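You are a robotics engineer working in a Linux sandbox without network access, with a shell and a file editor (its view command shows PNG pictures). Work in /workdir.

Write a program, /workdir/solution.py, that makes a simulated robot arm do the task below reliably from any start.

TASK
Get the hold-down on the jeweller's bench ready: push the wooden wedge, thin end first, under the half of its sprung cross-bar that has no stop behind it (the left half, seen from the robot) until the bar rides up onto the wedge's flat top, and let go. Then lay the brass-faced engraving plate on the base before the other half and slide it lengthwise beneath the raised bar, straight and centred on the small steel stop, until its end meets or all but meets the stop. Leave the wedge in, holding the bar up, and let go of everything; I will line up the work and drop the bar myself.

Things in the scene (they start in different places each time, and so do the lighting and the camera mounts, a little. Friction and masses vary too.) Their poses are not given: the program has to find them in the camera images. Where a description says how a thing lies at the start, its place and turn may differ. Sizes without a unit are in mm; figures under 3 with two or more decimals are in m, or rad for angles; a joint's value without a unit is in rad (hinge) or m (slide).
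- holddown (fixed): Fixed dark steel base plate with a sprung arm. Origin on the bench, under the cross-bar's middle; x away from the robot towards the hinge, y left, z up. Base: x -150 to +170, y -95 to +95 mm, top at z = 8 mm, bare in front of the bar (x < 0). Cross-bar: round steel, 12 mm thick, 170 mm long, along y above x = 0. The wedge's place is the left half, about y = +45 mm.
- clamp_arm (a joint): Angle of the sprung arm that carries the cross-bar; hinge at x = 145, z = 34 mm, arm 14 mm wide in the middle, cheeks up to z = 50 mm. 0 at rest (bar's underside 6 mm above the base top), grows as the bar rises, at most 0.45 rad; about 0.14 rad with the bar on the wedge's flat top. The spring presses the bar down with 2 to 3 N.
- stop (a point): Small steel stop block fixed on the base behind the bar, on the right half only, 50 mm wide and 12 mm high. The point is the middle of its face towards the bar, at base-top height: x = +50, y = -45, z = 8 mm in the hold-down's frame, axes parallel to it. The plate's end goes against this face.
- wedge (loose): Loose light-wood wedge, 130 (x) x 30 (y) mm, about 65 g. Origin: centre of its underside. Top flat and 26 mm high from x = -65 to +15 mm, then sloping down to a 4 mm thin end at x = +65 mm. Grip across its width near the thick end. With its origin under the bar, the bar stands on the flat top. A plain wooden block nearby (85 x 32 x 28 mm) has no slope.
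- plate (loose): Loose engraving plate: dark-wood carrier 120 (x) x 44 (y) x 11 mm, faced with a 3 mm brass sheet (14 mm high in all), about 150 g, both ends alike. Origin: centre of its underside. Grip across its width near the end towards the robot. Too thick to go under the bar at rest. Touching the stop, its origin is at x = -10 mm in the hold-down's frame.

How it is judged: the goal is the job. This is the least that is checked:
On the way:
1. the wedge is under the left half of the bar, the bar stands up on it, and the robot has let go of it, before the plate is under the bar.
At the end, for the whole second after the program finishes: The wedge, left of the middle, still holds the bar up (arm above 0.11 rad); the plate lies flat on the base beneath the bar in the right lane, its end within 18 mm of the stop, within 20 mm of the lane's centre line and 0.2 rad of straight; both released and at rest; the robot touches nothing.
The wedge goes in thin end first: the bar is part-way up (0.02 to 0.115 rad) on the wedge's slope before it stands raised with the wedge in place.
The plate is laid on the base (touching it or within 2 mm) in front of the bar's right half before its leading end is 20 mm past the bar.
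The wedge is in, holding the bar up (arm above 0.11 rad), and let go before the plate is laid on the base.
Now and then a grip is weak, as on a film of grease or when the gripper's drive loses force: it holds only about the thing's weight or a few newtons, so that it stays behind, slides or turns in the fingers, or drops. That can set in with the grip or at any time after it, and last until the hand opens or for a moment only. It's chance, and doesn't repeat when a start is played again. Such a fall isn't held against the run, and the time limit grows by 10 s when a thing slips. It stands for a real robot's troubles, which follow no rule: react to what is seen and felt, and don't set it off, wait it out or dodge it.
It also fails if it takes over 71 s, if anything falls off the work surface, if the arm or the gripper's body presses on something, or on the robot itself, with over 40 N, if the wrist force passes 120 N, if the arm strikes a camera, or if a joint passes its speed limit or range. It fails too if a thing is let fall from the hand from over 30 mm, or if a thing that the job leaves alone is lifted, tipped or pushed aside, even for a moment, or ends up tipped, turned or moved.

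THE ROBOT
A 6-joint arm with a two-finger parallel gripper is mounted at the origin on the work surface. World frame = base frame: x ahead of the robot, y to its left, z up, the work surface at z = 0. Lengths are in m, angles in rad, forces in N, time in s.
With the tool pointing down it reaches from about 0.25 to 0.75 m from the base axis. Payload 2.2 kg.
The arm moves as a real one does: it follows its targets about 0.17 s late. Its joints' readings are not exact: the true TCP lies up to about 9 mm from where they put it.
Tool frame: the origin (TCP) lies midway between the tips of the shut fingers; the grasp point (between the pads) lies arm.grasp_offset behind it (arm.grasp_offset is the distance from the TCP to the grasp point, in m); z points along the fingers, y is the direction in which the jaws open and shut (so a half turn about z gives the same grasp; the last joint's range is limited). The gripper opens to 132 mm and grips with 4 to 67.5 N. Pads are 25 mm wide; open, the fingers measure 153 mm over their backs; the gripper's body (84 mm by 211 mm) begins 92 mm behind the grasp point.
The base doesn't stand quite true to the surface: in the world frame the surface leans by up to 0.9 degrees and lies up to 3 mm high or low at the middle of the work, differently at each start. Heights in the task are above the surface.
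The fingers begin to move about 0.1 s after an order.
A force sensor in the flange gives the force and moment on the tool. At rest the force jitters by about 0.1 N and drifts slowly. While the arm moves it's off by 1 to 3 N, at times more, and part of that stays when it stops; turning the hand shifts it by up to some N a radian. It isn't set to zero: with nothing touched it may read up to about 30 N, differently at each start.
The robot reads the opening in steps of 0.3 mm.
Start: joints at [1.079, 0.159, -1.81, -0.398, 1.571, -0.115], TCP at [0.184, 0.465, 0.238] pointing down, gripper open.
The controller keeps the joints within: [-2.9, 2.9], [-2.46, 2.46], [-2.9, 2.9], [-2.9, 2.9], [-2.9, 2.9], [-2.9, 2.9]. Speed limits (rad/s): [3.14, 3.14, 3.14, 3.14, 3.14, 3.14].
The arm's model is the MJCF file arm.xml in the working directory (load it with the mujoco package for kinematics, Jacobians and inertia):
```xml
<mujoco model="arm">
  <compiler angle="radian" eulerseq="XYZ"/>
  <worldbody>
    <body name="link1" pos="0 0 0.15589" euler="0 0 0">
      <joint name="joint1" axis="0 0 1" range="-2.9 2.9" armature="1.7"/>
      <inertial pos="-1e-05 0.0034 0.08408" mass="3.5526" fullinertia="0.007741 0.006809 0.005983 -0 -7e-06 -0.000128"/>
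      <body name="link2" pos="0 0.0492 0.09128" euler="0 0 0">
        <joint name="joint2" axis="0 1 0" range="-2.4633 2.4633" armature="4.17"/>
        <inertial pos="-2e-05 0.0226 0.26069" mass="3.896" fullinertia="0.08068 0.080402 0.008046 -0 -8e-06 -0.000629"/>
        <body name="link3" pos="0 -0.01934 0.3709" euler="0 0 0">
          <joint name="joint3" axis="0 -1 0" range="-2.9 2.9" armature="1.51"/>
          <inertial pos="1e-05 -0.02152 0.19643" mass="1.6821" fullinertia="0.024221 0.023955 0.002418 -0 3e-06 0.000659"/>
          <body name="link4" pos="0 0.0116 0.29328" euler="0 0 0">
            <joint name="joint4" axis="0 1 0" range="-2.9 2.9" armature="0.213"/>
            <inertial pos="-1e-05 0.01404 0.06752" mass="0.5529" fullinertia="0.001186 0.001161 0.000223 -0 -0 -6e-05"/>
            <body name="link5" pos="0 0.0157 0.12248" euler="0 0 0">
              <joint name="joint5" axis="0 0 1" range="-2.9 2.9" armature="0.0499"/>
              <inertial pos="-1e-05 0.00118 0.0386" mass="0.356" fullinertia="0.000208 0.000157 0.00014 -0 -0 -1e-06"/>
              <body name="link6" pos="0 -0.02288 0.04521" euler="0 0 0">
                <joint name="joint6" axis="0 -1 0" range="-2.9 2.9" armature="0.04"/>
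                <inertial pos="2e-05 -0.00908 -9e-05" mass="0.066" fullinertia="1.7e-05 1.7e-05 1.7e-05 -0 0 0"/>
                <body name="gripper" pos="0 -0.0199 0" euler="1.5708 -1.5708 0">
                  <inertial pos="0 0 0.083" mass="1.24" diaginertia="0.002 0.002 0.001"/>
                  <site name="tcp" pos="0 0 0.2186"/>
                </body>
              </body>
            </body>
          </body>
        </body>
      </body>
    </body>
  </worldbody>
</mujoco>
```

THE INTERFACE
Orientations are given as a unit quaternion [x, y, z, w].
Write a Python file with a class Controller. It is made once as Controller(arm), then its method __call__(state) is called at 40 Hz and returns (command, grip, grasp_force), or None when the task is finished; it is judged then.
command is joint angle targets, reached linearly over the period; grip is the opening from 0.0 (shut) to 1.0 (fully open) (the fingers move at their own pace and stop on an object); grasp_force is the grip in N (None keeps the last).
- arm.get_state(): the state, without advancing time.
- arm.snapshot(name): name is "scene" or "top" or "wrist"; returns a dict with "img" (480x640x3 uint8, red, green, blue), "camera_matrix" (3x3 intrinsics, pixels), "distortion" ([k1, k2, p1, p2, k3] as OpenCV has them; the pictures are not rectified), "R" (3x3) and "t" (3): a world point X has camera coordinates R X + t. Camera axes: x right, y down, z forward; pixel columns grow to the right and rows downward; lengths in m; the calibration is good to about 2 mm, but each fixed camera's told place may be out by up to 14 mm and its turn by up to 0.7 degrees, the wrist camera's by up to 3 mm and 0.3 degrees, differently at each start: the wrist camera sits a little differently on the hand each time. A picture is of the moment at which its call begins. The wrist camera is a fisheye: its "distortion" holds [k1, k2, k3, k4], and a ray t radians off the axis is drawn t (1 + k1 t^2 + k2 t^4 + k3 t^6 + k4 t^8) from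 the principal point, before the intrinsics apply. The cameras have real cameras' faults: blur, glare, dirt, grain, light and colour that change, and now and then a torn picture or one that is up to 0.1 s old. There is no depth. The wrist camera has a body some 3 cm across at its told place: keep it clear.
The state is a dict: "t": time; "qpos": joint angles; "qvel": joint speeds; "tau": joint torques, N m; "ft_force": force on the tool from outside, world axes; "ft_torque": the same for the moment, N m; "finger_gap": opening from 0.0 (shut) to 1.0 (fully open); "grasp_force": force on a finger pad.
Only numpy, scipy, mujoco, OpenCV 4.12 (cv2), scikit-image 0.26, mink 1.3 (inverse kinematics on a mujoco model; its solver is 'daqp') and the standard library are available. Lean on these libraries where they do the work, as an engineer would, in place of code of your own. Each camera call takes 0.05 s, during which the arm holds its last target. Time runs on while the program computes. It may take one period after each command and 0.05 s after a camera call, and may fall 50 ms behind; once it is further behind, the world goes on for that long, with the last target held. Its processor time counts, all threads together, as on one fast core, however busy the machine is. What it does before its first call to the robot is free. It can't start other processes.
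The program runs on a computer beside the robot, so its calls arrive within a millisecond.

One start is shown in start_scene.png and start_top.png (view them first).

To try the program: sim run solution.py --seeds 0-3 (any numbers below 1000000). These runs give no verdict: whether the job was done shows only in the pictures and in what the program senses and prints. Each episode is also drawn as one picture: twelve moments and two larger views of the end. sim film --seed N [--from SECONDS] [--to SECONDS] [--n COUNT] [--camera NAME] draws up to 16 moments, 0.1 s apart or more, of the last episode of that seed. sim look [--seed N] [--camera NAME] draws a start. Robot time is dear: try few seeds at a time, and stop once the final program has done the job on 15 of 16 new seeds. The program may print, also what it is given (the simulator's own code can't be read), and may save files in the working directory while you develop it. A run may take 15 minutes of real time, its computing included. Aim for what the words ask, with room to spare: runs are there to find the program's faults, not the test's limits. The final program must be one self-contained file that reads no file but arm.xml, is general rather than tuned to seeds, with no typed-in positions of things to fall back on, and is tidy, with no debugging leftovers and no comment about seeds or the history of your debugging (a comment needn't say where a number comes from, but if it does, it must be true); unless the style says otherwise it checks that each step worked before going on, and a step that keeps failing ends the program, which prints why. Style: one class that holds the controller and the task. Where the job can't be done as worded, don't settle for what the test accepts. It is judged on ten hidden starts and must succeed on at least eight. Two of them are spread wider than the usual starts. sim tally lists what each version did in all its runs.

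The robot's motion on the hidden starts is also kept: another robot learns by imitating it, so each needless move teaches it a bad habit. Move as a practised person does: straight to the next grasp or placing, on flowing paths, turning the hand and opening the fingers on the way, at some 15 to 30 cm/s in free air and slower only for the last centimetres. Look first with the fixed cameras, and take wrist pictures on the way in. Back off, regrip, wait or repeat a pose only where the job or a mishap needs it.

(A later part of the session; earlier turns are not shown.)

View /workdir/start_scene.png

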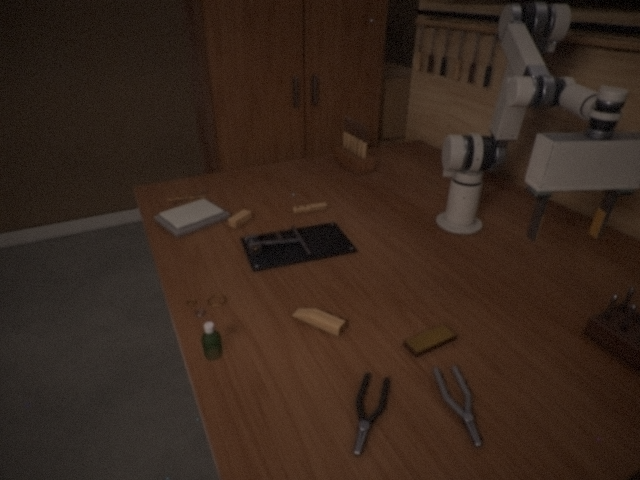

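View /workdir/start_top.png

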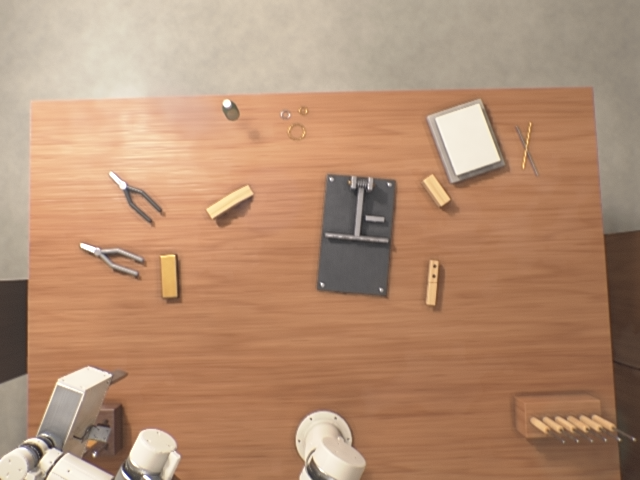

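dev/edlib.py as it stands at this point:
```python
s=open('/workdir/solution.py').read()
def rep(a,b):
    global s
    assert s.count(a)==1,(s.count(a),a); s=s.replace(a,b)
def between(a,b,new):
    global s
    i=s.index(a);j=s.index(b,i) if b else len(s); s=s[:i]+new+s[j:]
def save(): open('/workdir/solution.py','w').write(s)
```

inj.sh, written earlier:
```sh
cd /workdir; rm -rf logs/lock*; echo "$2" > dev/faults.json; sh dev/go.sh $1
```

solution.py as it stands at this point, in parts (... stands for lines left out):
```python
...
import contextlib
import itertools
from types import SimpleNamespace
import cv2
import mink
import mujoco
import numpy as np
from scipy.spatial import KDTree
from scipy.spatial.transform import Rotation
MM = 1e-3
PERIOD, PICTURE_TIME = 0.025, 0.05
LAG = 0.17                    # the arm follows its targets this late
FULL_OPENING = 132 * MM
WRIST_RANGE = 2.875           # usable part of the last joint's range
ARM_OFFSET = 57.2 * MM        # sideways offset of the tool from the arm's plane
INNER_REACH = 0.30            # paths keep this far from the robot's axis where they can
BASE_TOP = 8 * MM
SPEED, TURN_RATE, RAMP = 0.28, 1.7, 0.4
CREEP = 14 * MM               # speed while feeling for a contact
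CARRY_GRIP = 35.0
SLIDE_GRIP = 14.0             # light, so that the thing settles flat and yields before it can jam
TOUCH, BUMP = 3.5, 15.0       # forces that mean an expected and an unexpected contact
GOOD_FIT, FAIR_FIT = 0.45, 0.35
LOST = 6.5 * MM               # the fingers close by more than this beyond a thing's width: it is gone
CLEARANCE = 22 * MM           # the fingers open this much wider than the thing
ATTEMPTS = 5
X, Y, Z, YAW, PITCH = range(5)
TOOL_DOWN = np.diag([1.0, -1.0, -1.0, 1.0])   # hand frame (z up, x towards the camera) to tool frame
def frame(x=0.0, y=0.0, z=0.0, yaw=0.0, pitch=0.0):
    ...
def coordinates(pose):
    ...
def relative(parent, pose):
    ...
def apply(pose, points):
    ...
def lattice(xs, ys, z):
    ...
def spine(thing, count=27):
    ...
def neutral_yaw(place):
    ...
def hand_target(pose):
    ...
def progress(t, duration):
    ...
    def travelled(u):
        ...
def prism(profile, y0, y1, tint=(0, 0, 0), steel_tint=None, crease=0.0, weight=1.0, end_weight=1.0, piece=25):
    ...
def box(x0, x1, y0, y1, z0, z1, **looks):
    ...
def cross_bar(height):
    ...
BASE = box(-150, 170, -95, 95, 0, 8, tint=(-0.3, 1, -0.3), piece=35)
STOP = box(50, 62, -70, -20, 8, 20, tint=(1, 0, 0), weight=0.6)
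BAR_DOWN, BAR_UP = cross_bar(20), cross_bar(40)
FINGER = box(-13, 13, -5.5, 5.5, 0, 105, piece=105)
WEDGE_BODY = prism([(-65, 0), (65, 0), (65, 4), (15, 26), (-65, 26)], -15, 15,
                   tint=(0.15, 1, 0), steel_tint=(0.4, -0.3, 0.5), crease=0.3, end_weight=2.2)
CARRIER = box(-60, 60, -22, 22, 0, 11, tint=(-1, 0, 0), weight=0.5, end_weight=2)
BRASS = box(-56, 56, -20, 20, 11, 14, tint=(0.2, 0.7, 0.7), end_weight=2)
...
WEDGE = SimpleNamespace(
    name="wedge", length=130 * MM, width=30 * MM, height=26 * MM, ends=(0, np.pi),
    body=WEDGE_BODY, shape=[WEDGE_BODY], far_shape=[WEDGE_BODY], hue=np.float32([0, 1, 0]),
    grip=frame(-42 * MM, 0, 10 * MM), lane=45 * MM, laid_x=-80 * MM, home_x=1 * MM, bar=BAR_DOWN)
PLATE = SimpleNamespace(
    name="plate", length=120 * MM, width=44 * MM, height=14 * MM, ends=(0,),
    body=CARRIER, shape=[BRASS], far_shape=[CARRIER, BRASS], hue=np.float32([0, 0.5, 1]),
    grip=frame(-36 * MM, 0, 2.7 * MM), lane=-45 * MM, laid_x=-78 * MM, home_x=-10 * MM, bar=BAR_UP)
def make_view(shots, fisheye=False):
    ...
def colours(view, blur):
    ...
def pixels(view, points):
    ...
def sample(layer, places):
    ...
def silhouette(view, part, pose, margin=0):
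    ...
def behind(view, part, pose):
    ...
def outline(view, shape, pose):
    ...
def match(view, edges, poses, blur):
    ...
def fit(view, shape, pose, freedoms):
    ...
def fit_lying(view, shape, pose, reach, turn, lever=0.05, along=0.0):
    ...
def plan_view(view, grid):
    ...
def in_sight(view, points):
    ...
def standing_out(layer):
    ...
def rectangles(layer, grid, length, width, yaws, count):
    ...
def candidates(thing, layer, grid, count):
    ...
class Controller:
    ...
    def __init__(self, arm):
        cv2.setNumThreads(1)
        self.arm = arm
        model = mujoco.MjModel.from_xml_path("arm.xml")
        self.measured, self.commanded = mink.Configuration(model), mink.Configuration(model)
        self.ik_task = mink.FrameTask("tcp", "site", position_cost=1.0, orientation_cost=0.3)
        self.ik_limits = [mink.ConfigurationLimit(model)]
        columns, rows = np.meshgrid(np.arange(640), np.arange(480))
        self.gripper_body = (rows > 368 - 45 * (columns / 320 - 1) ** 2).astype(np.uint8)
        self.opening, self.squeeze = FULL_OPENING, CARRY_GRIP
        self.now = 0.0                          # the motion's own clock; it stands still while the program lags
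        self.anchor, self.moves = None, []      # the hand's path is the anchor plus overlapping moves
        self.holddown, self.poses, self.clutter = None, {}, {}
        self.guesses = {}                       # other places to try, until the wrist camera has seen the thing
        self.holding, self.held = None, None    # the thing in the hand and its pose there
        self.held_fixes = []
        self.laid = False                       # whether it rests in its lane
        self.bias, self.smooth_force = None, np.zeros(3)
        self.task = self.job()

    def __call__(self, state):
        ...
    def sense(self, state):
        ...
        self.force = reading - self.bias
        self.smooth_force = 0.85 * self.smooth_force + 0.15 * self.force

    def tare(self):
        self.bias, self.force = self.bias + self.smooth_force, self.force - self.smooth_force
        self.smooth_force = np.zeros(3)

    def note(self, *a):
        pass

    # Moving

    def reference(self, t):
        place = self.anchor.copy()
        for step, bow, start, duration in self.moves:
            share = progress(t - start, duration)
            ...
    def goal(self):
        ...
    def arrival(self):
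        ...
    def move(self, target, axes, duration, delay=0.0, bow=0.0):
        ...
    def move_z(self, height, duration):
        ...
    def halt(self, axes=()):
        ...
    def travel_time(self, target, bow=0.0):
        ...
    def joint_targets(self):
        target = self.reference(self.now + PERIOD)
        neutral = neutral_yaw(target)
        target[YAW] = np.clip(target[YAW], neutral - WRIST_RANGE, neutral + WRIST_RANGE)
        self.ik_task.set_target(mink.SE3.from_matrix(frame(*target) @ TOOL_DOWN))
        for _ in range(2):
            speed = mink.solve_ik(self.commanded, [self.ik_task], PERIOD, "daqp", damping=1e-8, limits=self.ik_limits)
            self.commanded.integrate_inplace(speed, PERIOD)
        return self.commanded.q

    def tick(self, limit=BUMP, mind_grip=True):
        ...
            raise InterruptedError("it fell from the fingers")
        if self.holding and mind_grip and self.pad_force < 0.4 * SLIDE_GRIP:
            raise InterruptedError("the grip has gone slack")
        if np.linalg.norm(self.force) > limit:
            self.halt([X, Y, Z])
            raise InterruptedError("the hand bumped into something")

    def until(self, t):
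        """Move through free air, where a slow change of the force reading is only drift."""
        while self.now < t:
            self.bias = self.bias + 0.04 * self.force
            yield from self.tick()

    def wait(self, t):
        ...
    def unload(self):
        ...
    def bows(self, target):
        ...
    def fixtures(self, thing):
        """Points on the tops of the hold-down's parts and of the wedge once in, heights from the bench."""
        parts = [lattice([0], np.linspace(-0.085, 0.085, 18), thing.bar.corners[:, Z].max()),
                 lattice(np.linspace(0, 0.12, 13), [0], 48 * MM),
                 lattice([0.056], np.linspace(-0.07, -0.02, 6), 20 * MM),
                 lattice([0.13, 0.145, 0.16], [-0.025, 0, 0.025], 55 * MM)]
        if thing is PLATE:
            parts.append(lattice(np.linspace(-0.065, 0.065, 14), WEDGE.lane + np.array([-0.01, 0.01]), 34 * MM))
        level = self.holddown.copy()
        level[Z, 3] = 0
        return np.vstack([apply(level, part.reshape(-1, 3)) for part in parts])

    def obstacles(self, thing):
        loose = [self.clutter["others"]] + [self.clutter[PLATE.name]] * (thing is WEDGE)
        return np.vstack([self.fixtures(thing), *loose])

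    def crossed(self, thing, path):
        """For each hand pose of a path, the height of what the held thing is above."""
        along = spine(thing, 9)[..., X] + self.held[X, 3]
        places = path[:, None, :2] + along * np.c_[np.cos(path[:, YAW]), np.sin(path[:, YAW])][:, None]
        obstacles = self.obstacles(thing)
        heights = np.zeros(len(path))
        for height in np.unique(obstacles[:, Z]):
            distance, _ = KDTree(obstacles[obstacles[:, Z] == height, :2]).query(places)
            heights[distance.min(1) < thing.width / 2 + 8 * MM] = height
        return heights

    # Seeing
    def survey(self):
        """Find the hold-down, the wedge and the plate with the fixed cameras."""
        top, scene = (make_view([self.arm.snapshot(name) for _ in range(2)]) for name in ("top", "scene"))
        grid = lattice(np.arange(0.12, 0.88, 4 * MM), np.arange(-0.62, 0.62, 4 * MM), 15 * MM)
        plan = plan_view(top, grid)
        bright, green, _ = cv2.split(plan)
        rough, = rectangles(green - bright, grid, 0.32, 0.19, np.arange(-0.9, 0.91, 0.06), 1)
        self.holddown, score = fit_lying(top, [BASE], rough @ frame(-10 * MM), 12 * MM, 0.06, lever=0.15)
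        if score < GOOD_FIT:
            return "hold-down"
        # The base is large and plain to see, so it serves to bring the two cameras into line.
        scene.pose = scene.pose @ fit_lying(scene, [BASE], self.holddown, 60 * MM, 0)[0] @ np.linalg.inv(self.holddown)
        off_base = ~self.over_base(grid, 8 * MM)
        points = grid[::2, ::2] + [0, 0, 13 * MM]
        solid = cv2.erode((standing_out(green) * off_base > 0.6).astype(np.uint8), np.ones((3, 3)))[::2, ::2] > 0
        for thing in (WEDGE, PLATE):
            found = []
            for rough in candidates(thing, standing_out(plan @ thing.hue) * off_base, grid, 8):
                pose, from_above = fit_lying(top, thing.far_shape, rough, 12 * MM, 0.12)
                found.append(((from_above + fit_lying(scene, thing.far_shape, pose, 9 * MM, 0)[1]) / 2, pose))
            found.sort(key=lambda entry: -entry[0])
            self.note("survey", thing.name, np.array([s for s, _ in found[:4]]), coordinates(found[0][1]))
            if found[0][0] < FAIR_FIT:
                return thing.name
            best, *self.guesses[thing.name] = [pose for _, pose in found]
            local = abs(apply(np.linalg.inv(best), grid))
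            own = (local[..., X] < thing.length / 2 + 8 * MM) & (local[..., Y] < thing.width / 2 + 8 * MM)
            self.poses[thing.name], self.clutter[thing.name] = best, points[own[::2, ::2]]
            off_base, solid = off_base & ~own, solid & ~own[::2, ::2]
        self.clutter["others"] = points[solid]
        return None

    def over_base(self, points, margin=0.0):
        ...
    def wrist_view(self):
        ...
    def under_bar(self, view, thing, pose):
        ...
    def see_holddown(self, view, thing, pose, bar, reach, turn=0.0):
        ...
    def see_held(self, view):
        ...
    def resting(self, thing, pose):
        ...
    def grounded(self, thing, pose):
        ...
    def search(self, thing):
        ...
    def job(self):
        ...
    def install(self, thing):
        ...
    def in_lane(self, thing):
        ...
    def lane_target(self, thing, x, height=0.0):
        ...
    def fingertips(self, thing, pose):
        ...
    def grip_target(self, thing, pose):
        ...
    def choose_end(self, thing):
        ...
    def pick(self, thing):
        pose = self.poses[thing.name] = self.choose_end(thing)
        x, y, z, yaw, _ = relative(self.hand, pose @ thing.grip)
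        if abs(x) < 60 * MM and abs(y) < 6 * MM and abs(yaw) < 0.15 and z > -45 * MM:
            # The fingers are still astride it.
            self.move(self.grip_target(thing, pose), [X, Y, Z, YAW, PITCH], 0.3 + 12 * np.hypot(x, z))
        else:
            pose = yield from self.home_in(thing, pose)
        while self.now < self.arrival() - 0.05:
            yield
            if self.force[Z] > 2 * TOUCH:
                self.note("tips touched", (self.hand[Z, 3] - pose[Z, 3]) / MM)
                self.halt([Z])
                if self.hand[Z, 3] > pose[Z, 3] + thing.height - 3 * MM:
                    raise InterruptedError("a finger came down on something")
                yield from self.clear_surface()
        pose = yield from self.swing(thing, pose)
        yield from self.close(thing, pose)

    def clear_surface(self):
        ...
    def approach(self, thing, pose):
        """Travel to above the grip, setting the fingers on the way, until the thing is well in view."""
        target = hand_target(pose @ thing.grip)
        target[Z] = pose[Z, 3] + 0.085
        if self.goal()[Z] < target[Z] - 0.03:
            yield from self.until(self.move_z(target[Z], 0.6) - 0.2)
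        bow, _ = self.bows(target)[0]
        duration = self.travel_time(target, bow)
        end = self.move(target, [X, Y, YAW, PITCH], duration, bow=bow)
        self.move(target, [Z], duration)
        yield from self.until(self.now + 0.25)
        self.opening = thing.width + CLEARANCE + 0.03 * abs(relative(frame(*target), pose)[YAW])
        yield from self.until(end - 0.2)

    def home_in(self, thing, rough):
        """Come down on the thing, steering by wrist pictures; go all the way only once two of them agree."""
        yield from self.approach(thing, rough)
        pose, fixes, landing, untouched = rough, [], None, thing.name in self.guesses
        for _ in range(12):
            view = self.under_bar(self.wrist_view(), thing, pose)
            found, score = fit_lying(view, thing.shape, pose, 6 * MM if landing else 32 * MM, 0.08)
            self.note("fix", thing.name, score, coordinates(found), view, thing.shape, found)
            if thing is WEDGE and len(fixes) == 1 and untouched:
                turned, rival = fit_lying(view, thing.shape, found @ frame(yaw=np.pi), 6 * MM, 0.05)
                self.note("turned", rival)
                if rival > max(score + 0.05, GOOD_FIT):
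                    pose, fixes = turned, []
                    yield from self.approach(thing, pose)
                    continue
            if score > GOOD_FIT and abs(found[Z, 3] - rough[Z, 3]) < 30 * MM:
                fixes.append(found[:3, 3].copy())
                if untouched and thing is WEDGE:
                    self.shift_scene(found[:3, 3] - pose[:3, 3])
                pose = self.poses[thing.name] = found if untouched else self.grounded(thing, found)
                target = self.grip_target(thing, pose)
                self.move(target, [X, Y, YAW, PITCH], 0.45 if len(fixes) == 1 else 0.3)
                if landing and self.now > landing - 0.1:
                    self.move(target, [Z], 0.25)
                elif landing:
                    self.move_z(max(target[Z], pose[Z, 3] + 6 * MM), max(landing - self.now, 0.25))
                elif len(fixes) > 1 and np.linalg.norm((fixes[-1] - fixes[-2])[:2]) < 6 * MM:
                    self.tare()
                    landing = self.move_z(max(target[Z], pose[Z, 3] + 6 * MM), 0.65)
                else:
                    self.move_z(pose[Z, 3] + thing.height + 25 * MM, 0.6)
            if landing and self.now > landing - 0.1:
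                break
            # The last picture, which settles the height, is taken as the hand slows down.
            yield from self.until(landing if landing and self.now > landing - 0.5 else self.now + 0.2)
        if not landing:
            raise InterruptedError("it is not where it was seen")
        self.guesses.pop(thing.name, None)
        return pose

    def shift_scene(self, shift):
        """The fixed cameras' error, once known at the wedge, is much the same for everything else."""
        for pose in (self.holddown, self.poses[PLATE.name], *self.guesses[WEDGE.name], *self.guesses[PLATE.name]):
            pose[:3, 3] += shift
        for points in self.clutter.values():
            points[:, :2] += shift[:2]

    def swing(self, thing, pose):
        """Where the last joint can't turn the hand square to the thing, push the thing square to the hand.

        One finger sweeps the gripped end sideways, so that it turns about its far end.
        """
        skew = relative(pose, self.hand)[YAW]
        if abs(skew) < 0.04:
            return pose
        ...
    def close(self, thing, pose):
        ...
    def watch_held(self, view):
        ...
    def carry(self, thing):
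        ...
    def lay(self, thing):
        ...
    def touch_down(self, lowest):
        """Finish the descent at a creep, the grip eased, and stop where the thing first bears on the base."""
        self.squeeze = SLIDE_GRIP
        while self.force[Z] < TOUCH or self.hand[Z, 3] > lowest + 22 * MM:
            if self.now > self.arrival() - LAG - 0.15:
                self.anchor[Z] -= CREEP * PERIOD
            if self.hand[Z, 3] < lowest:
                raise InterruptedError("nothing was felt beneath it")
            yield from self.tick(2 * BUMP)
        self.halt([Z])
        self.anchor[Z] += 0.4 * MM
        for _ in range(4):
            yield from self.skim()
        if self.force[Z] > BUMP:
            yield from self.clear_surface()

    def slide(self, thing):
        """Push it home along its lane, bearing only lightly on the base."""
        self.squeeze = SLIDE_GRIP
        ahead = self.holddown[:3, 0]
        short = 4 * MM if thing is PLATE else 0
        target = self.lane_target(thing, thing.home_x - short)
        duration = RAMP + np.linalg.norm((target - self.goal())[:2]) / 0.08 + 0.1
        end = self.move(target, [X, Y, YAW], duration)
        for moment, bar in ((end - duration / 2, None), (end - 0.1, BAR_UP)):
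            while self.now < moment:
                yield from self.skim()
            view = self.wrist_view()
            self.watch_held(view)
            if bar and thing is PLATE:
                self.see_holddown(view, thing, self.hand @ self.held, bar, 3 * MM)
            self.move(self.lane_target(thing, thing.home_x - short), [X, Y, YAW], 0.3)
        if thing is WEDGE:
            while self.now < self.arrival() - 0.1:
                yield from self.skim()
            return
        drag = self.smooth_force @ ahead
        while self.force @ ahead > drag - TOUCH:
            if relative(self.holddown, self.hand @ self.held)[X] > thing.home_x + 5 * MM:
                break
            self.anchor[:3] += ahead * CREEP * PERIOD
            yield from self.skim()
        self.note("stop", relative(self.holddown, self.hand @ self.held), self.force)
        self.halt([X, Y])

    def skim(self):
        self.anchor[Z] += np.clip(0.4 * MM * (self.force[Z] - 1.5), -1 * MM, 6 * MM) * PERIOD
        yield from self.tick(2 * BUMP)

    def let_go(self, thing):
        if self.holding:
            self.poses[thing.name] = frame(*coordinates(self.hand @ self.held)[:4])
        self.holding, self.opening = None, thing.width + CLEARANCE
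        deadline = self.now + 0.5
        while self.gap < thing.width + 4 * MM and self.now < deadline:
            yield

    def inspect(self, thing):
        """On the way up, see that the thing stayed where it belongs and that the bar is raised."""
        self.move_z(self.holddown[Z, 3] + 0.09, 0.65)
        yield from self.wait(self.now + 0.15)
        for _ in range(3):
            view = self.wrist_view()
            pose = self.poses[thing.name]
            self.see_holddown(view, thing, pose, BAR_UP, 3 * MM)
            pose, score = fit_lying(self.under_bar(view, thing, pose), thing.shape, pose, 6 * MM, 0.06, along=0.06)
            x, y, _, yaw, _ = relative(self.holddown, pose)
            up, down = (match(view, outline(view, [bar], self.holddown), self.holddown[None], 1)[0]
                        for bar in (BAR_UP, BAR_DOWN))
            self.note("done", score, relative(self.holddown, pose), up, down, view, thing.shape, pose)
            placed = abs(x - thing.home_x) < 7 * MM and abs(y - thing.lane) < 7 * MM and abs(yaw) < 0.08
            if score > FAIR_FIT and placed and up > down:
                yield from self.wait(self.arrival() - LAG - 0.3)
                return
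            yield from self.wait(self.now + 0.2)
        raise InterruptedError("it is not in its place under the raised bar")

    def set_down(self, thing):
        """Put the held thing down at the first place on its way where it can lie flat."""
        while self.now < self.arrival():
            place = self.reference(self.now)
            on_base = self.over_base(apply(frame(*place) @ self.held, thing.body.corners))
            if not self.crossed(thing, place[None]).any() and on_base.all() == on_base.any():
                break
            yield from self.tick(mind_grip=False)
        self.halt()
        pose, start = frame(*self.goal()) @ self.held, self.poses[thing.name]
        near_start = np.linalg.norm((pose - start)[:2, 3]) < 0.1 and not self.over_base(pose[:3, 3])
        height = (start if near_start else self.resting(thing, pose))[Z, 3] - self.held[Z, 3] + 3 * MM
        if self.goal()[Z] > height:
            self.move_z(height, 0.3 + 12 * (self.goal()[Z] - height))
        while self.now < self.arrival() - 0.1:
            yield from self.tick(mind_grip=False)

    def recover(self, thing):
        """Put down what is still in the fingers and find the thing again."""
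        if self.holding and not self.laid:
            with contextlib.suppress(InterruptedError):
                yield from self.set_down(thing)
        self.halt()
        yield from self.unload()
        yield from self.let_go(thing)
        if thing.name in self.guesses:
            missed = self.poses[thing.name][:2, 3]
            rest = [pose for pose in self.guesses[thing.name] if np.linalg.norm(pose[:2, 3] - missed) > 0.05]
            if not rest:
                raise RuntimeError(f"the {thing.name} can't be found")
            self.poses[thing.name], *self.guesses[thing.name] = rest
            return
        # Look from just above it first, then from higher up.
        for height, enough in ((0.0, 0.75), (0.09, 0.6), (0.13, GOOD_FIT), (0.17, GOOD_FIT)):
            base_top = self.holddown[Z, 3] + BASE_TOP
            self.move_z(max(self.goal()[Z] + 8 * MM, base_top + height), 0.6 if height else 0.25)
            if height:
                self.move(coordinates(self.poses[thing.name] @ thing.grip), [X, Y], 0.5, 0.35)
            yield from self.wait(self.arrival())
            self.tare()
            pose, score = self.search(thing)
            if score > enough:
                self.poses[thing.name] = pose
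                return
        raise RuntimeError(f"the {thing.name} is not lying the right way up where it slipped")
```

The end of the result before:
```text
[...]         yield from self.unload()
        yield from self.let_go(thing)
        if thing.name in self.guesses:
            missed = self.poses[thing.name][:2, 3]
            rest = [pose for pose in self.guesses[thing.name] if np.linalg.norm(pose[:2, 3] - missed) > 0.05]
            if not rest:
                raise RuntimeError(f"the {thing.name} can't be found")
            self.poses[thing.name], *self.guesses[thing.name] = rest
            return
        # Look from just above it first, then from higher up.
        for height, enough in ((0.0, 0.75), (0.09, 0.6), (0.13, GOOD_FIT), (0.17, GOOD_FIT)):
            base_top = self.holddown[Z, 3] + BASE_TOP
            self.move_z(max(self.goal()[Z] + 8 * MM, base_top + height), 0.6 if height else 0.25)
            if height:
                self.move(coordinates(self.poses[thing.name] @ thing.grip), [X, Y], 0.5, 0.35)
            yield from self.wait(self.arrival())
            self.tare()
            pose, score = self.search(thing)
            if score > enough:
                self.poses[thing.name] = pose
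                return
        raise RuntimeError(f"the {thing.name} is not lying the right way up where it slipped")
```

```bash
cd /workdir; cp solution.py dev/src.py; sed -i 's#/workdir/solution.py#/workdir/dev/src.py#g' dev/edlib.py dev/mk.py
cat >> dev/mk.py <<'E'
import re
clean=open('/workdir/dev/src.py').read().replace("    def note(self, *a):\n        pass\n\n","")
open('/workdir/solution.py','w').write(re.sub(r'(?m)^ *self\.note\(.*\n','',clean))
E
cat > dev/ed.py <<'E'
from edlib import *
between("    def home_in(self","    def shift_scene",'''    def home_in(self, thing, rough):
        """Come down on the thing, steering by wrist pictures; go all the way only once two of them agree."""
        yield from self.approach(thing, rough)
        pose, fixes, landing, untouched = rough, [], None, thing.name in self.guesses
        for look in range(14):
            view = self.under_bar(self.wrist_view(), thing, pose)
            found, score = fit_lying(view, thing.shape, pose, 6 * MM if landing else 32 * MM, 0.08)
            self.note("fix", thing.name, score, coordinates(found), view, thing.shape, found)
            if thing is WEDGE and untouched and len(fixes) == 1:
                turned, rival = fit_lying(view, thing.shape, found @ frame(yaw=np.pi), 6 * MM, 0.05)
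                self.note("turned", rival)
                if rival > max(score + 0.05, GOOD_FIT):
                    pose, fixes = turned, []
                    yield from self.approach(thing, pose)
                    continue
            if score > GOOD_FIT and abs(found[Z, 3] - rough[Z, 3]) < 26 * MM:
                if thing is WEDGE and untouched:
                    self.shift_scene(found[:3, 3] - pose[:3, 3])
                pose = self.poses[thing.name] = found if untouched else self.grounded(thing, found)
                fixes.append(pose[:3, 3].copy())
                change = abs(fixes[-1] - fixes[-2]) if len(fixes) > 1 else np.full(3, np.inf)
                target = self.grip_target(thing, pose)
                self.move(target, [X, Y, YAW, PITCH], 0.45 if len(fixes) == 1 else 0.3)
                if landing and self.now > landing - 0.1 and change[Z] < 3 * MM:
                    self.move(target, [Z], 0.2 + 15 * abs(target[Z] - self.goal()[Z]))
                    self.guesses.pop(thing.name, None)
                    return pose
                # A late picture taken on the way down puts the thing too low, so trust the higher of two.
                bench = max(fix[Z] for fix in fixes[-2:])
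                if not landing and change[:2].max() < 5 * MM:
                    self.tare()
                    landing = self.now + 0.65
                if landing:
                    self.move_z(max(target[Z], bench + 6 * MM), max(landing - self.now, 0.25))
                else:
                    self.move_z(bench + thing.height + 25 * MM, 0.6)
            elif not landing and look in (3, 8):
                # Glare or dirt may hide it: try from another side.
                aside = frame(-0.03, 0.04 if look == 3 else -0.04, 0.1)
                self.move(coordinates(pose @ thing.grip @ aside), [X, Y, Z], 0.6)
            # The last picture, which settles the height, is taken as the hand slows down.
            yield from self.until(landing if landing and 0.1 < landing - self.now < 0.5 else self.now + 0.2)
        if untouched and not fixes:
            rest = [guess for guess in self.guesses[thing.name] if np.linalg.norm((guess - rough)[:2, 3]) > 0.05]
            if not rest:
                raise RuntimeError(f"the {thing.name} can't be found")
            self.poses[thing.name], *self.guesses[thing.name] = rest
        raise InterruptedError("the wrist camera can't make it out")

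''')
between("        if thing.name in self.guesses:\n            missed","        # Look from just above",'''        if thing.name in self.guesses:      # nothing has moved it
            return
''')
rep('''        if self.holding and not self.laid:
            with contextlib''','''        if self.holding and not self.laid:
            yield from self.unload()
            with contextlib''')
rep('''        if self.goal()[Z] > height:
            self.move_z(height, 0.3 + 12 * (self.goal()[Z] - height))
        while self.now < self.arrival() - 0.1:
            yield from self.tick(mind_grip=False)
''','''        self.squeeze = SLIDE_GRIP
        if self.goal()[Z] > height:
            self.move_z(height, 0.3 + 12 * (self.goal()[Z] - height))
        while self.now < self.arrival() - 0.1:
            yield from self.tick(2 * BUMP, mind_grip=False)
''')
rep('''            yield from self.tick(mind_grip=False)
        self.halt()
''','''            yield from self.tick(2 * BUMP, mind_grip=False)
        self.halt()
''')
rep('''            if score > FAIR_FIT and placed and up > down:
''','''            if score > FAIR_FIT and placed and up > down - 0.1:
                print(f"{thing.name} in place: off by {(x - thing.home_x) / MM:.1f} mm along its lane, "
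                      f"{(y - thing.lane) / MM:.1f} mm across and {yaw:.3f} rad")
''')
rep("while self.now < self.arrival() - 0.05:","while self.now < self.arrival() - 0.1:")
rep("damping=1e-8","damping=1e-5")
rep('''        """Find the hold-down, the wedge and the plate with the fixed cameras."""''','''        """Find the hold-down, the wedge and the plate with the fixed cameras. Returns what is missing."""''')
rep('''        self.held_fixes = []
        self.laid''','''        self.held_fixes = []                    # what the pictures since the grasp have said of that pose
        self.pictures = 0                       # wrist pictures taken in this period
        self.laid''')
rep("        self.bias, self.smooth_force = None, np.zeros(3)\n        self.task","        self.bias, self.smooth_force = None, np.zeros(3)\n        self.task")
rep('''    def until(self, t):''','''    def fly(self, t):''')
rep('"""Move through free air, where','"""Move through free air until time t, where')
import edlib
edlib.s=edlib.s.replace("self.until(","self.fly(")
rep('''        for moment, bar in ((end - duration / 2, None), (end - 0.1, BAR_UP)):
''','''        for moment in (end - duration / 2, end - 0.1):
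''')
rep('''            if bar and thing is PLATE:
                self.see_holddown(view, thing, self.hand @ self.held, bar, 3 * MM)''','''            if thing is PLATE and self.now > end - 0.1:
                self.see_holddown(view, thing, self.hand @ self.held, BAR_UP, 3 * MM)''')
between("        if thing is WEDGE:\n            while self.now < self.arrival() - 0.1:","    def let_go",'''        if thing is PLATE:
            yield from self.meet_stop()
        while self.now < self.arrival() - 0.1:
            yield from self.skim()

    def meet_stop(self):
        """Creep on until the stop is felt, or the plate should be well past it."""
        ahead = self.holddown[:3, 0]
        drag = self.smooth_force @ ahead
        while (self.force @ ahead > drag - TOUCH
               and relative(self.holddown, self.hand @ self.held)[X] < PLATE.home_x + 5 * MM):
            self.anchor[:3] += ahead * CREEP * PERIOD
            yield from self.skim()
        self.note("stop", relative(self.holddown, self.hand @ self.held), self.force)
        self.halt([X, Y])

    def skim(self):
        """One period of following the base: rise when it presses back, else sink slowly."""
        self.anchor[Z] += np.clip(0.4 * MM * (self.force[Z] - 1.5), -1 * MM, 6 * MM) * PERIOD
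        yield from self.tick(2 * BUMP)

''')
rep('''        ahead = self.holddown[:3, 0]
        short =''','''        short =''')
save()
E
python dev/ed.py; sh dev/inj.sh 23-30 '[["wedge","carry",1.2,"drop"],["plate","lay",0.0,"drop"],["wedge","carry",0.7,"drop"],["plate","slide",0.4,"loose"]]'
```

```text
seed 23: ran (19.7 s, 0.33 s of it while the program computed) ["{'wrist_N': 19.36, 'joint_speed': 0.27}"]
   min fixW 1.04 fixP 1.209 base 0.698 held 0.832 rival+ 0.01 gap [29.655, 43.226, 43.226] laid [1.498] nfix 8
   INJ ['plate', 'lay', 0.0, 'drop']
   9.05 done 0.883 [ 0.0031  0.0448  0.0112 -0.0035 -0.    ] 0.579 0.161
   INJ on 13.50
   plate, 13.7 s: the grip has gone slack
   17.43 stop [-0.0116 -0.0441  0.0099  0.0014  0.0019] [-9.3042  2.6942 10.0752]
   17.80 done 1.223 [-0.0096 -0.0435  0.0091 -0.0086 -0.    ] 0.494 0.138
seed 24: ran (29.41 s, 0.38 s of it while the program computed) ["{'wrist_N': 18.85, 'joint_speed': 0.59}"]
   min fixW 1.131 fixP 1.167 base 0.674 held 0.529 rival+ 0.03 gap [29.906, 29.906, 43.477, 43.477] laid [4.256, 1.766] nfix 16
   INJ ['wedge', 'carry', 1.2, 'drop']
   INJ on 6.68
   wedge, 6.8 s: the grip has gone slack
   16.08 done 0.705 [ 0.0042  0.0455  0.0129  0.012  -0.    ] 0.692 0.098
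   plate, 19.3 s: it fell from the fingers
   27.13 stop [-0.0095 -0.0449  0.0064  0.0004  0.0027] [-5.6095  0.0805  0.6865]
   27.51 done 1.279 [-0.0089 -0.0447  0.0062  0.0063 -0.    ] 0.699 0.151
seed 25: ran (11.27 s, 0.23 s of it while the program computed) ["{'wrist_N': 75.71, 'joint_speed': 0.34}"]
   min fixW 1.046 fixP None base 0.916 held 0.787 rival+ 0.08 gap [29.655, 29.906] laid [] nfix 4
   INJ ['wedge', 'carry', 0.7, 'drop']
   wedge, 4.0 s: the grip has gone slack
   INJ on 4.42
   wedge, 9.8 s: nothing was felt beneath it
seed 26: ran (26.12 s, 0.33 s of it while the program computed) ["{'wrist_N': 22.34, 'joint_speed': 0.39}"]
   min fixW 0.805 fixP 0.731 base 0.654 held 0.237 rival+ 0.01 gap [29.655, 43.477, 43.477] laid [-0.275, 0.965] nfix 12
   INJ ['plate', 'slide', 0.4, 'loose']
   10.93 done 0.975 [ 0.0029  0.0453  0.0102  0.0048 -0.    ] 0.497 0.163
   INJ on 16.85
   18.50 stop [-0.005  -0.045   0.01    0.0001 -0.0001] [-0.6612 -0.0839 -0.4832]
   18.88 done 0.424 [ 0.0055 -0.0454  0.007   0.0087 -0.    ] 0.342 0.047
   19.15 done 0.879 [-0.0591 -0.046   0.0052  0.0128 -0.    ] 0.474 0.168
   19.43 done 0.944 [-0.0676 -0.0462  0.0049  0.0118 -0.    ] 0.509 0.233
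   plate, 19.6 s: it is not in its place under the raised bar
   23.80 stop [-0.0113 -0.0449  0.0081  0.006   0.0004] [-10.3707  -1.3221  11.0121]
   24.18 done 0.79 [-0.0105 -0.0445  0.009   0.0012 -0.    ] 0.409 0.149
seed 27: ran (22.47 s, 0.29 s of it while the program computed) ["{'wrist_N': 25.36, 'joint_speed': 0.33}"]
   min fixW 1.053 fixP 1.017 base 0.808 held 0.559 rival+ 0.11 gap [29.906, 43.477, 43.477] laid [0.433, 0.151] nfix 12
   INJ None
   9.07 done 1.012 [ 0.0034  0.0447  0.0107  0.0003 -0.    ] 0.682 0.114
   plate, 12.9 s: it fell from the fingers
   20.19 stop [-0.0093 -0.0452  0.0054 -0.0018  0.0009] [-13.7323   1.9023  16.6432]
   20.57 done 1.097 [-0.0089 -0.0451  0.0066 -0.0036 -0.    ] 0.657 0.178
seed 28: stopped at 41.22 s: the program stopped with an error, or used up its computing time (41.22 s, 0.19 s of it while the program computed) ["{'wrist_N': 8.04, 'joint_speed': 0.54}"]
   min fixW 0.21 fixP None base None held 0.43 rival+ 0.37 gap [31.666] laid [] nfix 62
   INJ None
   wedge, 7.0 s: the wrist camera can't make it out
   wedge, 14.2 s: it slipped in the fingers
   wedge, 24.5 s: the wrist camera can't make it out
   wedge, 31.6 s: the wrist camera can't make it out
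   wedge, 38.6 s: the wrist camera can't make it out
   File "/workdir/dev/run.py", line 1049, in __call__
   File "/workdir/dev/run.py", line 1025, in __call__
   OSError: [Errno 27] File too large
   Stopped: the wedge is still not in place after 5 tries (the wrist camera can't make it out).
seed 29: ran (19.35 s, 0.28 s of it while the program computed) ["{'wrist_N': 15.1, 'joint_speed': 0.58}"]
   min fixW 0.942 fixP 1.09 base 0.841 held 0.797 rival+ 0.02 gap [29.655, 43.226] laid [0.136, 3.541] nfix 8
   INJ None
   9.78 done 0.986 [ 0.003   0.0453  0.0095  0.0084 -0.    ] 0.663 0.384
   17.07 stop [-0.0115 -0.0448  0.0111  0.001   0.003 ] [-4.2945  0.2313  0.4222]
   17.45 done 1.059 [-0.0093 -0.0446  0.0094 -0.0033 -0.    ] 0.646 0.327
seed 30: ran (22.26 s, 0.23 s of it while the program computed) ["{'wrist_N': 50.25, 'joint_speed': 0.4}"]
   min fixW 1.079 fixP 1.089 base 0.942 held 0.781 rival+ 0.05 gap [29.655, 29.655, 43.477] laid [2.828] nfix 8
   INJ None
   wedge, 8.8 s: nothing was felt beneath it
   12.38 done 1.067 [ 0.0049  0.0447  0.0111 -0.0028 -0.    ] 0.769 0.211
   19.98 stop [-0.0047 -0.0452  0.0106 -0.0002  0.    ] [-1.2279 -0.6943  1.6624]
   20.36 done 1.208 [-0.0091 -0.0444  0.0068 -0.0019 -0.    ] 0.839 0.277
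mv: cannot stat 'None': No such file or directory
```

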